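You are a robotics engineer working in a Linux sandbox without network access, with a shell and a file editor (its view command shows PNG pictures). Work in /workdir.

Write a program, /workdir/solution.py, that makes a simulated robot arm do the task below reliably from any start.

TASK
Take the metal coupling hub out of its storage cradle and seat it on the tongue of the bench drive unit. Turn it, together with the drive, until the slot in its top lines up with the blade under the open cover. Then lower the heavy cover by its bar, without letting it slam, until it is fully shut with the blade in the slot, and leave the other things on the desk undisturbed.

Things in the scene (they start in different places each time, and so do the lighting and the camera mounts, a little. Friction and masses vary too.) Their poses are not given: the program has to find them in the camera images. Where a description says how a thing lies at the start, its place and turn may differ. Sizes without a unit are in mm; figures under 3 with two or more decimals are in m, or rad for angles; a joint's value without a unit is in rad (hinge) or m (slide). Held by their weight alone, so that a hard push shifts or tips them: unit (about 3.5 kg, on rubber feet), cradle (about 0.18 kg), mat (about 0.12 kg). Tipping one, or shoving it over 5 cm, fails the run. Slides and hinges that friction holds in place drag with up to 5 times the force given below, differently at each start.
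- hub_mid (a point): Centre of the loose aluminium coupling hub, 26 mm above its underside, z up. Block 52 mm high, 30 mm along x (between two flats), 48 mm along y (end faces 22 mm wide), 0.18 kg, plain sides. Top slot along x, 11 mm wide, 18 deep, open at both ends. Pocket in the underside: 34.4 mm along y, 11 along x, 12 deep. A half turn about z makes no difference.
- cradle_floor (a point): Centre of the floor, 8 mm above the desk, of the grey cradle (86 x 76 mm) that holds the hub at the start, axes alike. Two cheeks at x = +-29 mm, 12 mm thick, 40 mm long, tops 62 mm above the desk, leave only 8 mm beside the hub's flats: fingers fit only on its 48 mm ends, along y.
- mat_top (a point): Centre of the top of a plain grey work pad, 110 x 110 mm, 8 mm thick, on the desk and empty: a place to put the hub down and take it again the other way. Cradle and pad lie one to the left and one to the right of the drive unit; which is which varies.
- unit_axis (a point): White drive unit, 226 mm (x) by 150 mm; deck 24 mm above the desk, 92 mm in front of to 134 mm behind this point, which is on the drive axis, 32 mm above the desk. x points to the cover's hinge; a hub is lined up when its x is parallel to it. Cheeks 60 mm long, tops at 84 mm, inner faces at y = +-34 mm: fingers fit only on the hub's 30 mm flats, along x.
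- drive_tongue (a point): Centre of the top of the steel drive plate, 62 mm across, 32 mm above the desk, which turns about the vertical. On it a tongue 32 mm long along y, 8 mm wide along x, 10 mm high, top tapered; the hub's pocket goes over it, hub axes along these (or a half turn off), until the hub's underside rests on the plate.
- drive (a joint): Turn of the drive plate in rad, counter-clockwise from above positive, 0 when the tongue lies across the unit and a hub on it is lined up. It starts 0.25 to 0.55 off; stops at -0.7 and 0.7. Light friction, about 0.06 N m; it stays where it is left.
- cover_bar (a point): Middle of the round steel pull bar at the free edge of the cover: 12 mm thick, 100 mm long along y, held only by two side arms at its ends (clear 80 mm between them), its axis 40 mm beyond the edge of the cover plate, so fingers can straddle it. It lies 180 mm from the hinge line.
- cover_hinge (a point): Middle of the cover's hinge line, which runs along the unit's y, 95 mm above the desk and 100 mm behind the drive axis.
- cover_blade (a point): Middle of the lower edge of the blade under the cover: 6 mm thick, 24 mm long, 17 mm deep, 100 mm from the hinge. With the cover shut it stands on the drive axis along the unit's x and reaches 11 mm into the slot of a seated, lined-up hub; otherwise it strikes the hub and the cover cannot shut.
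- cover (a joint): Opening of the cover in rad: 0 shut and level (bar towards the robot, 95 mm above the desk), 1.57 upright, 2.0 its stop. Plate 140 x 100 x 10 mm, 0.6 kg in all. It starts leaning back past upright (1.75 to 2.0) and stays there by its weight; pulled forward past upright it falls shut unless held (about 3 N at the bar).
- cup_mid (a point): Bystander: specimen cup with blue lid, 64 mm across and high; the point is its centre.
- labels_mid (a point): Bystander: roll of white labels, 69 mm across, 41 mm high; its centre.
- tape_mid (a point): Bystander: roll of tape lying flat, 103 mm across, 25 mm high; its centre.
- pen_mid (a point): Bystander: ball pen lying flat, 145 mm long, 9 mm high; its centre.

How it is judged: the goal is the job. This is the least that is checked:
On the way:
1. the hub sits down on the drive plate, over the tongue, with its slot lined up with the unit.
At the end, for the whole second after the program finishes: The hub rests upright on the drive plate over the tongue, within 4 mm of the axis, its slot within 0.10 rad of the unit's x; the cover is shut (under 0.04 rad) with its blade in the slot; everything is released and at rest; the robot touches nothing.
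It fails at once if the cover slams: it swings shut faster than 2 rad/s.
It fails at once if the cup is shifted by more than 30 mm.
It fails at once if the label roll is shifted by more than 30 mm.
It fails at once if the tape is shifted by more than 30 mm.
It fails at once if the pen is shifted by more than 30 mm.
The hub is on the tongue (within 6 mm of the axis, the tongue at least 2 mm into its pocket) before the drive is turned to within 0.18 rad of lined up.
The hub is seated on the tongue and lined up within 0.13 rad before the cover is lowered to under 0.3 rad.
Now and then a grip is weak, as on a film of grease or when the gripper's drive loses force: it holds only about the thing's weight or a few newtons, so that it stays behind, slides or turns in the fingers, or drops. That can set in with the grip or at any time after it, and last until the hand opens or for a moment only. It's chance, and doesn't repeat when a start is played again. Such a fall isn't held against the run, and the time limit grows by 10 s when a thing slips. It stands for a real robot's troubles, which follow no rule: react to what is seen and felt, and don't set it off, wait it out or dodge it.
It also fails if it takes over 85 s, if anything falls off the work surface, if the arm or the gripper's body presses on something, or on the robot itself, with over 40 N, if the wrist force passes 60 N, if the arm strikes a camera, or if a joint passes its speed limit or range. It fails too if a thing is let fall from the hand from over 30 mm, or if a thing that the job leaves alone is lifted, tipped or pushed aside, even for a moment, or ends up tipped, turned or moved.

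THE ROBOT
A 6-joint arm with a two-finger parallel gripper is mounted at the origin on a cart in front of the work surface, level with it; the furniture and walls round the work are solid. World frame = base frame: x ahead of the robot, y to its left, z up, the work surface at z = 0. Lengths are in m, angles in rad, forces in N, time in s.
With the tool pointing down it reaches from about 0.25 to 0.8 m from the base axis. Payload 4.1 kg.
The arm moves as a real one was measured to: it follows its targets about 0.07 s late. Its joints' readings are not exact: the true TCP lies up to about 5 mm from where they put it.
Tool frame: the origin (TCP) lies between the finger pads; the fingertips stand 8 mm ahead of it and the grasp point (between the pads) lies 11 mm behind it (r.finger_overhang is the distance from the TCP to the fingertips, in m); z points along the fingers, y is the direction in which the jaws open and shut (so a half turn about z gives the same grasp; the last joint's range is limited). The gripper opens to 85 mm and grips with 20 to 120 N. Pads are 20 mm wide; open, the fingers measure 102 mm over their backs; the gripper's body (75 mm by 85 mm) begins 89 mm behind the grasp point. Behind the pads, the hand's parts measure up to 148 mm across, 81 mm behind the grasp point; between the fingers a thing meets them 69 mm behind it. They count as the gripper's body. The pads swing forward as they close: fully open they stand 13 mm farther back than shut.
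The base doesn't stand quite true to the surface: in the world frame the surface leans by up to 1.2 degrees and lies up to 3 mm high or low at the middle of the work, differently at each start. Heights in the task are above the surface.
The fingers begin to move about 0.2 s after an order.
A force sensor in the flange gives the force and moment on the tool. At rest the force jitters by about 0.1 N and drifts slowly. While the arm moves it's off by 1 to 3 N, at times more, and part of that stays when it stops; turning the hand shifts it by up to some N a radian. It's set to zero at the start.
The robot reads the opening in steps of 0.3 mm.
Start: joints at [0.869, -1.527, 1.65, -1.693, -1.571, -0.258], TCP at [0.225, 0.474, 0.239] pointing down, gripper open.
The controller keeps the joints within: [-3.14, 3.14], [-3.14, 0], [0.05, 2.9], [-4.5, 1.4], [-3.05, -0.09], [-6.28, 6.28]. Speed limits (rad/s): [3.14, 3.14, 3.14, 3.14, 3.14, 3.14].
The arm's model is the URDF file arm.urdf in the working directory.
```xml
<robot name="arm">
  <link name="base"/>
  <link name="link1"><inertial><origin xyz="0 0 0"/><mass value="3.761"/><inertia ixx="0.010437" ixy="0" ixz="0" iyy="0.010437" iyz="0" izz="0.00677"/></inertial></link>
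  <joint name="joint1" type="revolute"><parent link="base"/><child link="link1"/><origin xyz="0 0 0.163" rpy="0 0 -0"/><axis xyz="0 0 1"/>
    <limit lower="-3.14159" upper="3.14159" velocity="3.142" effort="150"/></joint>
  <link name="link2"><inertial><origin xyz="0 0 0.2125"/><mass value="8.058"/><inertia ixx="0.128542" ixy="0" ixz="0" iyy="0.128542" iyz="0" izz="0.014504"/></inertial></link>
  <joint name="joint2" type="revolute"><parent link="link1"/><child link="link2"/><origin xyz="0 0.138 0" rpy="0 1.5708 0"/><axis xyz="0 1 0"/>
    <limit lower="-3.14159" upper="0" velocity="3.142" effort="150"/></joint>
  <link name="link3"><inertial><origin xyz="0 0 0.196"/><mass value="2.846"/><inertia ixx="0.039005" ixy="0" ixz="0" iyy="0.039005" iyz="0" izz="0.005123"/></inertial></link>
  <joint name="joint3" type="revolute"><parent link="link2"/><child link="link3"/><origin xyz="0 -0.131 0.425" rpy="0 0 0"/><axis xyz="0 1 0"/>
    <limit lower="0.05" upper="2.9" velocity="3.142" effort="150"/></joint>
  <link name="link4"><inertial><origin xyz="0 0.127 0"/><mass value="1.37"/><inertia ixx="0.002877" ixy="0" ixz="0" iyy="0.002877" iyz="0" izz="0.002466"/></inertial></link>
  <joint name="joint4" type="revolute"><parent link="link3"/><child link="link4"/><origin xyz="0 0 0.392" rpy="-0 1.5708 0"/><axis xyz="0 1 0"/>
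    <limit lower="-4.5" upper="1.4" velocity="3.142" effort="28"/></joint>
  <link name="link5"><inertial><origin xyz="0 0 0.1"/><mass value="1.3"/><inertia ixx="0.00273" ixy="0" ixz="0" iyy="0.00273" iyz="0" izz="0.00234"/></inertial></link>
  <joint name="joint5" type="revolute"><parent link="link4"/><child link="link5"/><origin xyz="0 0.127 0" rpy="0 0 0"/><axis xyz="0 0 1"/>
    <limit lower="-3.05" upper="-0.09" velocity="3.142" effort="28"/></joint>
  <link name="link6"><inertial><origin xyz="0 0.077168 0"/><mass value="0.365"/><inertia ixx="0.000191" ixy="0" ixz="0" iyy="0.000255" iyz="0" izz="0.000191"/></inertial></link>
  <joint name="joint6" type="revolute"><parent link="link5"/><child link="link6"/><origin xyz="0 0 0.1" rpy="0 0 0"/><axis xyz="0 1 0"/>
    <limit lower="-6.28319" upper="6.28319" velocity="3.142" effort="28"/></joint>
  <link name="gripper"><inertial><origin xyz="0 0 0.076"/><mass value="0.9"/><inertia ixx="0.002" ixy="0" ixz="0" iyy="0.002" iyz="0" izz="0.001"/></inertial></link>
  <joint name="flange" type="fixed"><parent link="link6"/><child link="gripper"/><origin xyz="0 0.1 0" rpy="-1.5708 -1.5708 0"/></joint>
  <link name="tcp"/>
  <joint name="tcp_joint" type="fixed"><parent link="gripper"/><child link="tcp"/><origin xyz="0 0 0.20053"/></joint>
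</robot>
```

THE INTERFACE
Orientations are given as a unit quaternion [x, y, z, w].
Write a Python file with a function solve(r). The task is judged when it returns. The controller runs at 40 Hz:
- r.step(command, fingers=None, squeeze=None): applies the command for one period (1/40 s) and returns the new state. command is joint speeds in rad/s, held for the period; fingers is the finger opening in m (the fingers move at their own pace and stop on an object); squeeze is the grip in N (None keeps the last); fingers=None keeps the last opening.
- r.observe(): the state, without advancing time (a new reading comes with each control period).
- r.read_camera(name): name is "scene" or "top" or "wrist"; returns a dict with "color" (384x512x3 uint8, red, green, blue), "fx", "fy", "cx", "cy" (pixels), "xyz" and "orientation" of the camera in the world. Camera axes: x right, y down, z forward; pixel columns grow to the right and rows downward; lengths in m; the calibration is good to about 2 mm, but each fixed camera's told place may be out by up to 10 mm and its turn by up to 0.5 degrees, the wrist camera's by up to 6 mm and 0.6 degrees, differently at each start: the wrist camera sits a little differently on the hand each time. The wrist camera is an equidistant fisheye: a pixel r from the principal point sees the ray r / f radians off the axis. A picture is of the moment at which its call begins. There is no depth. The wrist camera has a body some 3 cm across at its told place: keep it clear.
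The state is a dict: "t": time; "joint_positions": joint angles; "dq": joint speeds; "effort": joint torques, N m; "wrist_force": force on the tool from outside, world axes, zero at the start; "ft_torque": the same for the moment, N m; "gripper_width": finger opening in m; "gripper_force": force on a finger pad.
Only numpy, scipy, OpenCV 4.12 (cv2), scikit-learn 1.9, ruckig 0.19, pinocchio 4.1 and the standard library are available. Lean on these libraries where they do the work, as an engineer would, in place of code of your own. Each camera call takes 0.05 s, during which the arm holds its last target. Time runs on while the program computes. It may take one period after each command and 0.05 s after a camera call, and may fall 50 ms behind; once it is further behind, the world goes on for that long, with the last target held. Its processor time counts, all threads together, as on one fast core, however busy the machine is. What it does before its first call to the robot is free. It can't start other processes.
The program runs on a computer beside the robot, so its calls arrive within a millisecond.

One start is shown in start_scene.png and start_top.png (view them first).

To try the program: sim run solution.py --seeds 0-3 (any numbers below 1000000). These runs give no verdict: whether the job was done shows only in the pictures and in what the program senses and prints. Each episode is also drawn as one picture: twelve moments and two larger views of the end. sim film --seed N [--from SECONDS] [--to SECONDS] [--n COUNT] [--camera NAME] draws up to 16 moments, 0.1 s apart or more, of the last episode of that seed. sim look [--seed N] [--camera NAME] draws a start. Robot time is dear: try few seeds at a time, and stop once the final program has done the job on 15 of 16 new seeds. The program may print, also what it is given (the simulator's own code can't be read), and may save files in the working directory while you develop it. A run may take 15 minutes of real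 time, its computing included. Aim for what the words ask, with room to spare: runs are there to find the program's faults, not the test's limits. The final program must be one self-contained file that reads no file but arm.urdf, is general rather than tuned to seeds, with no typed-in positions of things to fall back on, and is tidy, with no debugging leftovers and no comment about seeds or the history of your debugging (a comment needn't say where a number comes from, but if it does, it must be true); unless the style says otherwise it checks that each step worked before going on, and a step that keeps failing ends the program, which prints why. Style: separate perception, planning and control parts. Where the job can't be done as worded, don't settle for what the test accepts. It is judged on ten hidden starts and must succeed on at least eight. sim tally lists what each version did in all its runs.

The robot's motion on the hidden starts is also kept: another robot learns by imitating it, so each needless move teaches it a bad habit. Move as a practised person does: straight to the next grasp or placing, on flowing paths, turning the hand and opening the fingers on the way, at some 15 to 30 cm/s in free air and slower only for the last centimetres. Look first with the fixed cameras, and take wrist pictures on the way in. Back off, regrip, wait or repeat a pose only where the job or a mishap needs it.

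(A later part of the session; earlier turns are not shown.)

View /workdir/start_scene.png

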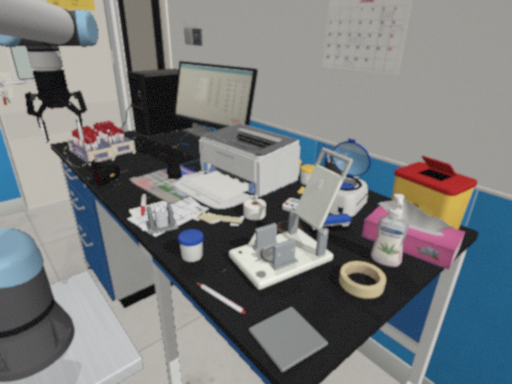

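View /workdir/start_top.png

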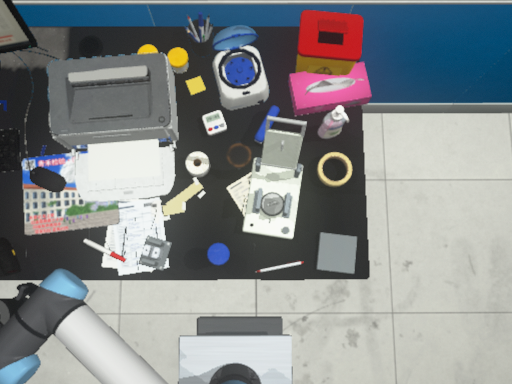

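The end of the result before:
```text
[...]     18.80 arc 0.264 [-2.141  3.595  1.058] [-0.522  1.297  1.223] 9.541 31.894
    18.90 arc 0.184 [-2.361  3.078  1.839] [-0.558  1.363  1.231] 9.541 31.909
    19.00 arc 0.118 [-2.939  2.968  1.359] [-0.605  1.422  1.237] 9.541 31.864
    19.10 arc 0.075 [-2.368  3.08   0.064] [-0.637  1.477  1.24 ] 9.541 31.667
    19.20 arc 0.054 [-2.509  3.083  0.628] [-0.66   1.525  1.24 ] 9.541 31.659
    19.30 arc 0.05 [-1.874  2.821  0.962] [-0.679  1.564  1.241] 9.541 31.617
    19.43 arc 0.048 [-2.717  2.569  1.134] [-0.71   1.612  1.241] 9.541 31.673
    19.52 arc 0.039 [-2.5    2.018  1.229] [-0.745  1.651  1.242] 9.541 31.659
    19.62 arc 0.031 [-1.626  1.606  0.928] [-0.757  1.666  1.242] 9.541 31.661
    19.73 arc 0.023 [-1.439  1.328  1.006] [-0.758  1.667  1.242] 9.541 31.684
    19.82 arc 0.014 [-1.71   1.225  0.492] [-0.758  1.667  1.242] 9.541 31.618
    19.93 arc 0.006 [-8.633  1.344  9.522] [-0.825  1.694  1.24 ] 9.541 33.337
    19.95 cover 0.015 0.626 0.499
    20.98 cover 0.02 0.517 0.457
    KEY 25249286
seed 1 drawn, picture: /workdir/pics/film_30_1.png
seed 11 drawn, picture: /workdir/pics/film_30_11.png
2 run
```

View /workdir/pics/film_30_1.png

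```bash
cd /workdir; python3 dev/show.py data/run_1.pkl; cat > dev/tr.py <<'E'
import sys;sys.path.insert(0,'dev')
from cal import *
L=pickle.load(open(sys.argv[1],'rb'));k=int(sys.argv[2]);a=list(map(float,sys.argv[3:]))
for t0,t1 in zip(a[::2],a[1::2]):
    for c,st,f in [x for x in L['trace'] if t0<=x[1]['t']<=t1][::k]:
        T=fk(st['joint_positions']);print('%.2f'%st['t'],(T.translation*1e3).round(1),'%.3f'%np.arctan2(T.rotation[1,0],T.rotation[0,0]),st['wrist_force'].round(1),st['ft_torque'].round(2),'%.1f %.1f'%(st['gripper_width']*1e3,st['gripper_force']),f)
    print()
E
python3 dev/tr.py data/run_1.pkl 2 4.4 5.3 8 8.8 10 10.7 13.6 15.4;python3 dev/tr.py data/run_1.pkl 1 21.15 21.7
```

View /workdir/pics/s.png

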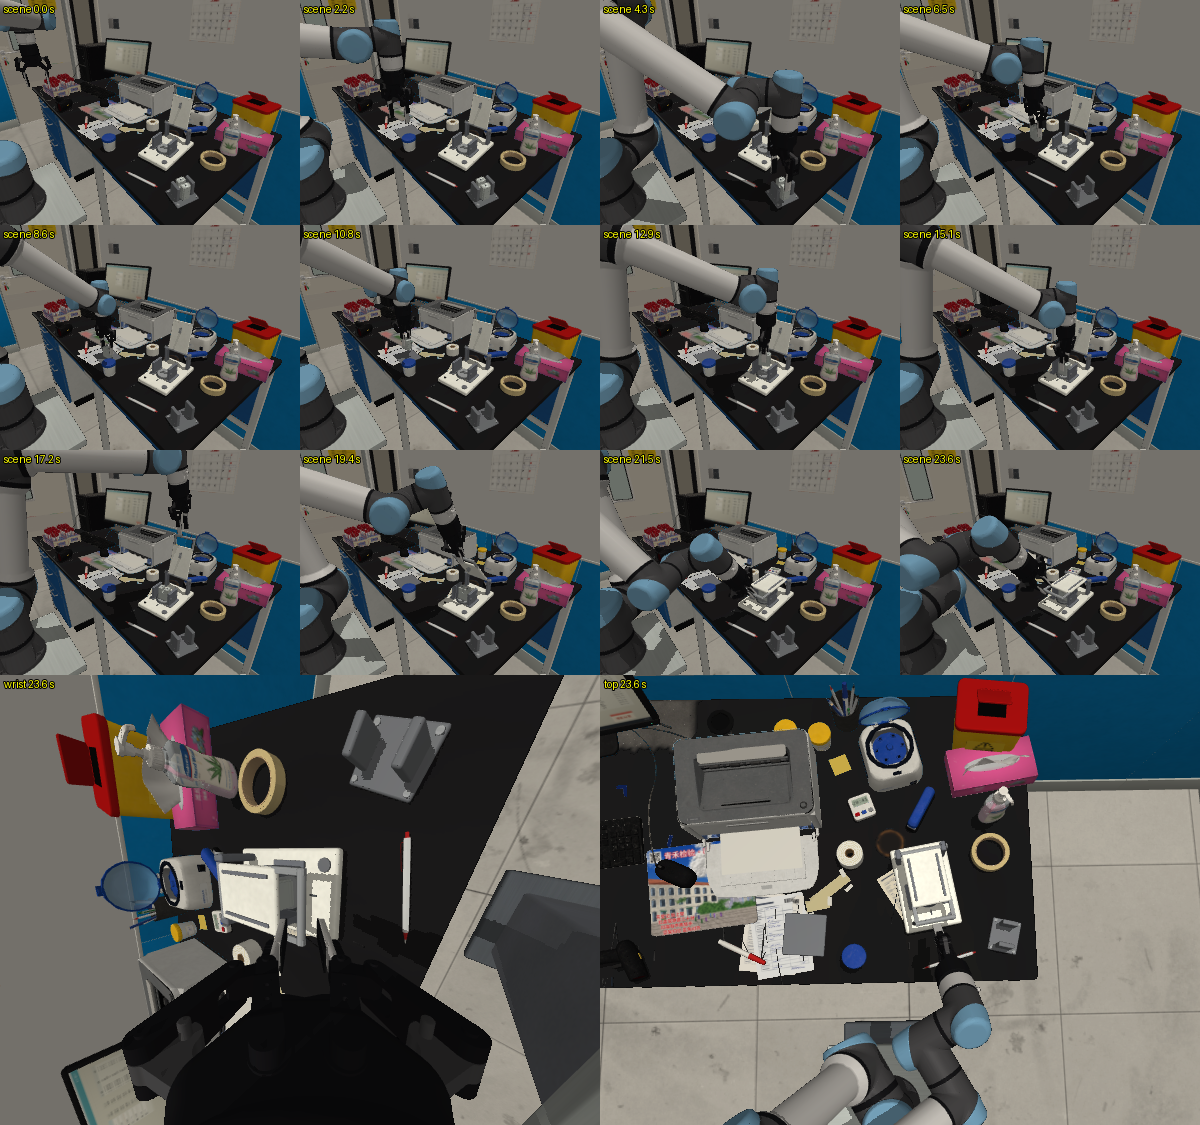

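```text
4.40 [ 423.4 -304.    53.7] -0.258 [-4.6  0.7  1.2] [-0.01 -0.02 -0.04] 76.0 0.0 0.076
4.45 [ 424.9 -305.6   47.5] -0.252 [-4.6  0.1  0.2] [-0.02 -0.04 -0.05] 76.0 0.0 0.0
4.50 [ 426.1 -306.9   42.5] -0.246 [-4.   0.6  0.3] [-0.02 -0.05 -0.03] 76.0 0.0 0.0
4.55 [ 426.9 -307.7   39.2] -0.243 [-3.4  0.8 -0. ] [-0.01 -0.06 -0.02] 76.0 0.0 0.0
4.60 [ 427.3 -308.2   37.5] -0.241 [-4.1  0.2  0.3] [-0.01 -0.04 -0.03] 76.0 0.0 0.0
4.65 [ 427.5 -308.4   36.8] -0.240 [-4.4 -0.1  0.3] [-0.   -0.05 -0.04] 70.1 0.0 0.0
4.70 [ 427.6 -308.5   36.7] -0.240 [-4.9  0.3  0.1] [ 0.   -0.03 -0.04] 62.5 0.0 0.0
4.75 [ 427.6 -308.6   36.8] -0.240 [-4.6  0.8  0.4] [ 0.01 -0.03 -0.03] 54.9 0.0 0.0
4.80 [ 427.7 -308.6   36.8] -0.240 [-5.   4.9 14.6] [ 0.62  0.21 -0.05] 47.7 10.8 0.0
4.85 [ 428.  -309.    37.5] -0.240 [-4.5  1.   7.6] [ 0.31  0.08 -0.04] 45.4 61.6 0.0
4.90 [ 428.  -309.    37.5] -0.240 [-4.5  0.7  8.8] [ 0.27  0.01 -0.04] 45.4 61.6 0.0
4.95 [ 428.  -309.    37.5] -0.240 [-4.3  0.5  8.3] [ 0.22 -0.03 -0.04] 45.4 61.6 0.0
5.00 [ 428.  -308.9   37.6] -0.240 [-4.2 -0.6  2.2] [-0.11 -0.21 -0.04] 45.4 61.1 0.0
5.05 [ 427.6 -308.5   38. ] -0.240 [-5.2  0.7 -2.9] [ 0.05 -0.02 -0.03] 45.4 61.4 0.0
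5.10 [ 427.4 -308.3   40.1] -0.240 [-4.3  1.1 -3.6] [ 0.03 -0.04 -0.02] 45.4 61.5 0.0
5.15 [ 427.3 -308.2   44.6] -0.240 [-4.5  0.2 -3.3] [ 0.03 -0.04 -0.03] 45.4 61.5 0.0
5.20 [ 427.3 -308.2   51.6] -0.240 [-4.7  0.8 -3.6] [ 0.02 -0.03 -0.02] 45.4 61.5 0.0
5.25 [ 427.3 -308.3   60.9] -0.240 [-4.7  1.2 -4.9] [ 0.03 -0.02 -0.03] 45.4 61.5 0.0
5.30 [ 427.4 -308.4   72. ] -0.240 [-5.1 -0.2 -2.3] [ 0.02 -0.03 -0.03] 45.4 61.5 0.0

8.00 [441.4 216.7  49. ] 0.172 [-3.1 -0.3 -1.5] [-0.01  0.01 -0.01] 45.4 61.5 0.0
8.05 [441.5 216.7  47.9] 0.172 [-3.8  0.1 -1.7] [-0.01  0.01 -0.02] 45.4 61.5 0.0
8.10 [441.6 216.7  46.2] 0.172 [-3.6 -0.3 -1. ] [-0.01  0.01 -0.02] 45.4 61.5 0.0
8.15 [441.6 216.7  43.5] 0.172 [-2.9 -0.5 -1.4] [-0.02  0.   -0.01] 45.4 61.5 0.0
8.20 [441.6 216.7  40.5] 0.172 [-3.2  0.6 -2.6] [ 0.  0. -0.] 45.4 61.5 0.0
8.25 [441.5 216.7  37.7] 0.172 [-4.1 -0.  -2.6] [-0.    0.01 -0.01] 45.4 61.5 0.0
8.30 [442.2 216.8  36.5] 0.172 [-8.  -0.6 35.3] [-0.87  1.85 -0.08] 45.4 65.1 0.0
8.35 [442.3 216.7  36.9] 0.172 [-3.9 -1.4  7.6] [-0.44  0.22 -0.02] 45.4 62.3 0.07
8.40 [442.  216.7  37. ] 0.172 [-2.2 -0.6  3.8] [-0.16 -0.27  0.01] 45.4 61.9 0.07
8.45 [442.  216.7  37. ] 0.172 [-2.1 -0.4  3.8] [-0.14 -0.3   0.01] 45.4 61.9 0.07
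8.50 [442.  216.7  37. ] 0.172 [-1.9 -0.4  4.4] [-0.13 -0.32  0.01] 45.4 61.9 0.07
8.55 [441.6 216.7  36.7] 0.172 [-3.6 -0.2  0.3] [-0.02  0.02 -0.01] 51.3 0.0 0.07
8.60 [441.6 216.7  36.6] 0.172 [-3.6 -0.2  0.2] [-0.02  0.02 -0.01] 58.9 0.0 0.07
8.65 [441.6 216.7  36.6] 0.172 [-3.5 -0.4  0.2] [-0.01  0.02 -0.01] 66.5 0.0 0.07
8.70 [441.6 216.7  36.6] 0.169 [-3.5 -0.4  0. ] [-0.01 -0.   -0.01] 69.7 0.0 0.07
8.75 [441.6 216.7  36.6] 0.158 [-3.1 -0.2  0.2] [-0.    0.01 -0.  ] 70.1 0.0 0.07
8.80 [441.6 216.7  36.7] 0.135 [-3.4 -0.5  0. ] [-0.01  0.01  0.  ] 70.1 0.0 0.07

10.00 [442.  216.4  38.4] -1.398 [-5.5  4.3 -0.7] [-0.02  0.03 -0.11] 67.4 0.0 0.0
10.05 [441.8 216.2  38.1] -1.399 [-5.3  4.5  0.1] [-0.01  0.02 -0.1 ] 60.2 0.0 0.0
10.10 [441.8 216.2  38.1] -1.400 [-5.5  4.4 -0.2] [-0.01  0.02 -0.1 ] 53.0 0.0 0.0
10.15 [441.8 216.2  38.1] -1.400 [-5.4  4.3  0. ] [-0.    0.02 -0.1 ] 45.4 0.0 0.0
10.20 [441.8 216.2  38.1] -1.400 [-5.2  4.2  0.2] [-0.01  0.01 -0.1 ] 37.8 0.0 0.0
10.25 [441.8 216.2  38.1] -1.400 [-6.2  4.   2.9] [-0.11  0.58 -0.08] 30.3 1.3 0.0
10.30 [442.1 216.3  38.6] -1.400 [-6.1  4.2  6.5] [-0.03  0.39 -0.1 ] 27.0 59.7 0.0
10.35 [442.1 216.3  38.5] -1.400 [-5.5  4.2  6.5] [ 0.01  0.08 -0.1 ] 27.0 59.8 0.0
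10.40 [442.1 216.3  38.6] -1.400 [-4.4  4.7  5.2] [ 0.08 -0.21 -0.11] 27.0 59.7 0.0
10.45 [441.9 216.2  38.6] -1.400 [-4.7  4.7  0.8] [ 0.03 -0.14 -0.1 ] 27.0 59.2 0.0
10.50 [441.4 216.2  39.1] -1.400 [-5.2  4.6 -3.2] [-0.02  0.04 -0.09] 27.0 59.3 0.0
10.55 [441.2 216.1  41.3] -1.400 [-5.7  3.8 -4.2] [-0.    0.03 -0.11] 27.0 59.3 0.0
10.60 [441.1 216.1  45.9] -1.400 [-4.3  4.5 -4.3] [ 0.    0.02 -0.09] 27.0 59.3 0.0
10.65 [441.1 216.1  52.9] -1.400 [-5.4  4.2 -4.3] [-0.    0.03 -0.1 ] 27.0 59.3 0.0
10.70 [441.2 216.1  62.2] -1.400 [-5.9  4.  -2.7] [ 0.01  0.02 -0.11] 27.0 59.3 0.0

13.60 [ 539.9 -104.1   72.3] -1.005 [-5.8  2.6 -2.1] [ 0.    0.02 -0.08] 27.0 59.3 0.0
13.65 [ 539.9 -104.1   71.3] -1.005 [-5.4  3.  -2.3] [ 0.01  0.02 -0.07] 27.0 59.3 0.0
13.70 [ 539.9 -104.1   70.3] -1.005 [-5.9  2.9 -2.6] [ 0.    0.02 -0.07] 27.0 59.3 0.0
13.75 [ 539.9 -104.1   69.3] -1.005 [-5.5  3.1 -1.9] [ 0.01  0.02 -0.08] 27.0 59.3 0.0
13.80 [ 539.9 -104.1   68.3] -1.005 [-5.3  2.6 -2.4] [ 0.    0.01 -0.07] 27.0 59.3 0.0
13.85 [ 539.9 -104.1   67.3] -1.005 [-5.7  3.4 -2.6] [ 0.01  0.02 -0.07] 27.0 59.3 0.0
13.90 [ 539.9 -104.1   66.3] -1.005 [-5.9  3.2 -2.2] [ 0.    0.02 -0.09] 27.0 59.3 0.0
13.95 [ 539.9 -104.1   65.3] -1.005 [-6.2  3.1 -2.2] [ 0.    0.01 -0.08] 27.0 59.3 0.0
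14.00 [ 539.9 -104.1   64.3] -1.005 [-5.7  2.8 -1.9] [-0.    0.02 -0.08] 27.0 59.3 0.0
14.05 [ 539.9 -104.1   63.3] -1.005 [-5.6  2.7 -1.5] [-0.01  0.01 -0.08] 27.0 59.3 0.0
14.10 [ 539.9 -104.1   62.3] -1.005 [-6.1  3.2 -1.8] [ 0.01  0.01 -0.09] 27.0 59.3 0.0
14.15 [ 540.  -104.2   61.5] -1.005 [-7.5  3.1 11.8] [ 0.33  0.77 -0.07] 27.0 60.5 0.0
14.20 [ 540.4 -104.3   61.5] -1.005 [-6.7  4.2 10.3] [ 0.55  0.59 -0.07] 27.0 60.5 0.0
14.25 [ 540.3 -104.2   61.7] -1.005 [-5.   3.5  2.7] [ 0.22 -0.13 -0.09] 27.0 59.7 0.0
14.30 [ 540.2 -104.2   61.8] -1.007 [-5.3  2.8  1.6] [ 0.04 -0.1  -0.08] 27.0 59.7 0.0
14.35 [ 540.1 -104.2   61.8] -1.013 [-5.9  2.4  2.2] [-0.04  0.07 -0.07] 27.0 59.7 0.0
14.40 [ 540.  -104.2   61.7] -1.028 [-6.5  2.9  2.6] [-0.02  0.21 -0.06] 27.0 59.7 0.0
14.45 [ 540.  -104.1   61.7] -1.051 [-7.2  3.6  1.8] [ 0.01  0.23 -0.07] 27.0 59.7 0.0
14.50 [ 539.9 -104.1   61.8] -1.083 [-6.8  4.   1. ] [ 0.01  0.22 -0.06] 27.0 59.7 0.0
14.55 [ 539.9 -104.    61.8] -1.119 [-4.3  4.9  0.2] [ 0.42 -0.54  0.04] 27.0 59.5 0.0
14.60 [ 540.  -103.9   61.8] -1.158 [-3.4  4.5 -0.3] [ 0.24 -0.54  0.17] 27.0 59.5 0.0
14.65 [ 540.  -103.9   61.8] -1.198 [-3.5  3.5 -0. ] [ 0.15 -0.69  0.16] 27.0 59.5 0.0
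14.70 [ 540.  -103.9   61.8] -1.238 [-2.6  3.7 -0.6] [ 0.09 -0.8   0.15] 27.0 59.5 0.0
14.75 [ 540.  -103.8   61.8] -1.277 [-2.6  3.7 -1.3] [ 0.06 -0.89  0.16] 27.0 59.5 0.0
14.80 [ 540.  -103.8   61.8] -1.312 [-2.2  3.8 -0.9] [-0.   -0.97  0.15] 27.0 59.5 0.0
14.85 [ 540.  -103.8   61.8] -1.340 [-2.5  4.2 -0.4] [-0.04 -1.03  0.14] 27.0 59.6 0.0
14.90 [ 540.  -103.8   61.8] -1.359 [-2.4  3.9 -1.1] [-0.07 -1.08  0.14] 27.0 59.6 0.0
14.95 [ 540.  -103.8   61.8] -1.370 [-2.5  3.6 -1.2] [-0.1  -1.11  0.14] 27.0 59.6 0.0
15.00 [ 540.  -103.8   61.8] -1.374 [-1.8  3.2 -1.1] [-0.12 -1.14  0.14] 27.0 59.6 0.0
15.05 [ 540.  -103.8   61.8] -1.376 [-2.2  3.6 -1.2] [-0.12 -1.17  0.15] 27.0 59.6 0.046
15.10 [ 540.  -103.8   61.8] -1.376 [-1.9  3.  -1.1] [-0.12 -1.18  0.14] 27.0 59.6 0.046
15.15 [ 540.  -103.8   61.8] -1.376 [-2.   3.2 -1.3] [-0.11 -1.19  0.14] 27.0 59.6 0.046
15.20 [ 540.  -103.8   61.8] -1.376 [-1.8  3.2 -1.2] [-0.12 -1.18  0.15] 27.0 59.6 0.046
15.25 [ 539.8 -103.7   61.6] -1.376 [-5.3  4.1 -0.2] [ 0.   -0.03 -0.1 ] 32.9 0.0 0.046
15.35 [ 539.6 -103.7   61.6] -1.376 [-5.6  4.2  0. ] [ 0.02  0.01 -0.1 ] 45.7 0.0 0.046
15.40 [ 539.6 -103.7   61.7] -1.376 [-5.5  4.3 -0.3] [ 0.01  0.01 -0.1 ] 46.1 0.0 0.046

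21.15 [ 466.6 -114.2   90.2] -1.376 [-3.1  2.  -3. ] [-0.45 -0.03 -0.55] 9.5 31.7 0.0
21.18 [ 466.6 -114.2   89.8] -1.376 [-2.7  2.1 -2.7] [-0.45 -0.07 -0.55] 9.5 31.7 0.0
21.20 [ 466.6 -114.2   89.4] -1.376 [-2.8  2.4 -2.6] [-0.44 -0.1  -0.55] 9.5 31.7 0.0
21.23 [ 466.6 -114.3   89.2] -1.376 [-14.5   4.   10.7] [0.42 0.25 0.12] 9.5 33.4 0.0
21.25 [ 466.7 -114.3   89. ] -1.376 [-18.5   5.5  15.1] [0.87 0.54 0.48] 9.5 34.0 0.0
21.27 [ 466.8 -114.4   88.9] -1.376 [-26.1   7.4  23. ] [1.42 0.9  0.94] 9.5 35.0 0.0
21.35 [ 466.8 -114.3   89.3] -1.376 [-16.6   7.    6.9] [0.87 1.5  0.61] 9.5 33.2 0.03
21.38 [ 466.8 -114.3   89.3] -1.376 [-15.3   6.4   5.8] [0.75 1.4  0.52] 9.5 33.1 0.03
21.40 [ 466.8 -114.3   89.3] -1.376 [-14.7   6.5   5.5] [0.69 1.34 0.46] 9.5 33.0 0.03
21.43 [ 466.8 -114.3   89.3] -1.376 [-14.6   6.3   5.7] [0.68 1.33 0.45] 9.5 33.0 0.03
21.45 [ 466.8 -114.3   89.3] -1.376 [-14.9   6.4   5.8] [0.69 1.33 0.46] 9.5 33.0 0.03
21.48 [ 466.8 -114.3   89.3] -1.376 [-14.9   6.5   6. ] [0.7  1.33 0.47] 9.5 33.0 0.03
21.50 [ 466.8 -114.3   89.3] -1.376 [-15.2   6.3   6.2] [0.7  1.33 0.47] 9.5 33.1 0.03
21.52 [ 466.8 -114.3   89.3] -1.376 [-15.    6.4   6.1] [0.7  1.34 0.47] 9.5 33.1 0.03
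21.55 [ 466.8 -114.3   89.2] -1.376 [-7.   5.  -2.9] [-0.04  1.12 -0.03] 11.8 1.6 0.03
21.57 [ 466.7 -114.3   89.1] -1.376 [-6.9  4.2 -2.4] [-0.12  1.08 -0.08] 15.5 0.0 0.03
21.60 [ 466.7 -114.3   89.1] -1.376 [-6.8  4.  -2.4] [-0.14  1.06 -0.09] 19.1 0.0 0.03
21.62 [ 466.7 -114.3   89. ] -1.376 [-6.7  4.  -2.4] [-0.13  1.06 -0.09] 23.0 0.0 0.03
21.65 [ 466.7 -114.3   89. ] -1.376 [-6.6  4.3 -2.3] [-0.13  1.05 -0.09] 26.6 0.0 0.03
21.68 [ 466.6 -114.3   89. ] -1.376 [-6.5  4.1 -2.4] [-0.13  1.05 -0.09] 29.3 0.0 0.03
21.70 [ 466.6 -114.4   89.1] -1.376 [-6.5  4.1 -2.3] [-0.12  1.04 -0.09] 29.9 0.0 0.03
```

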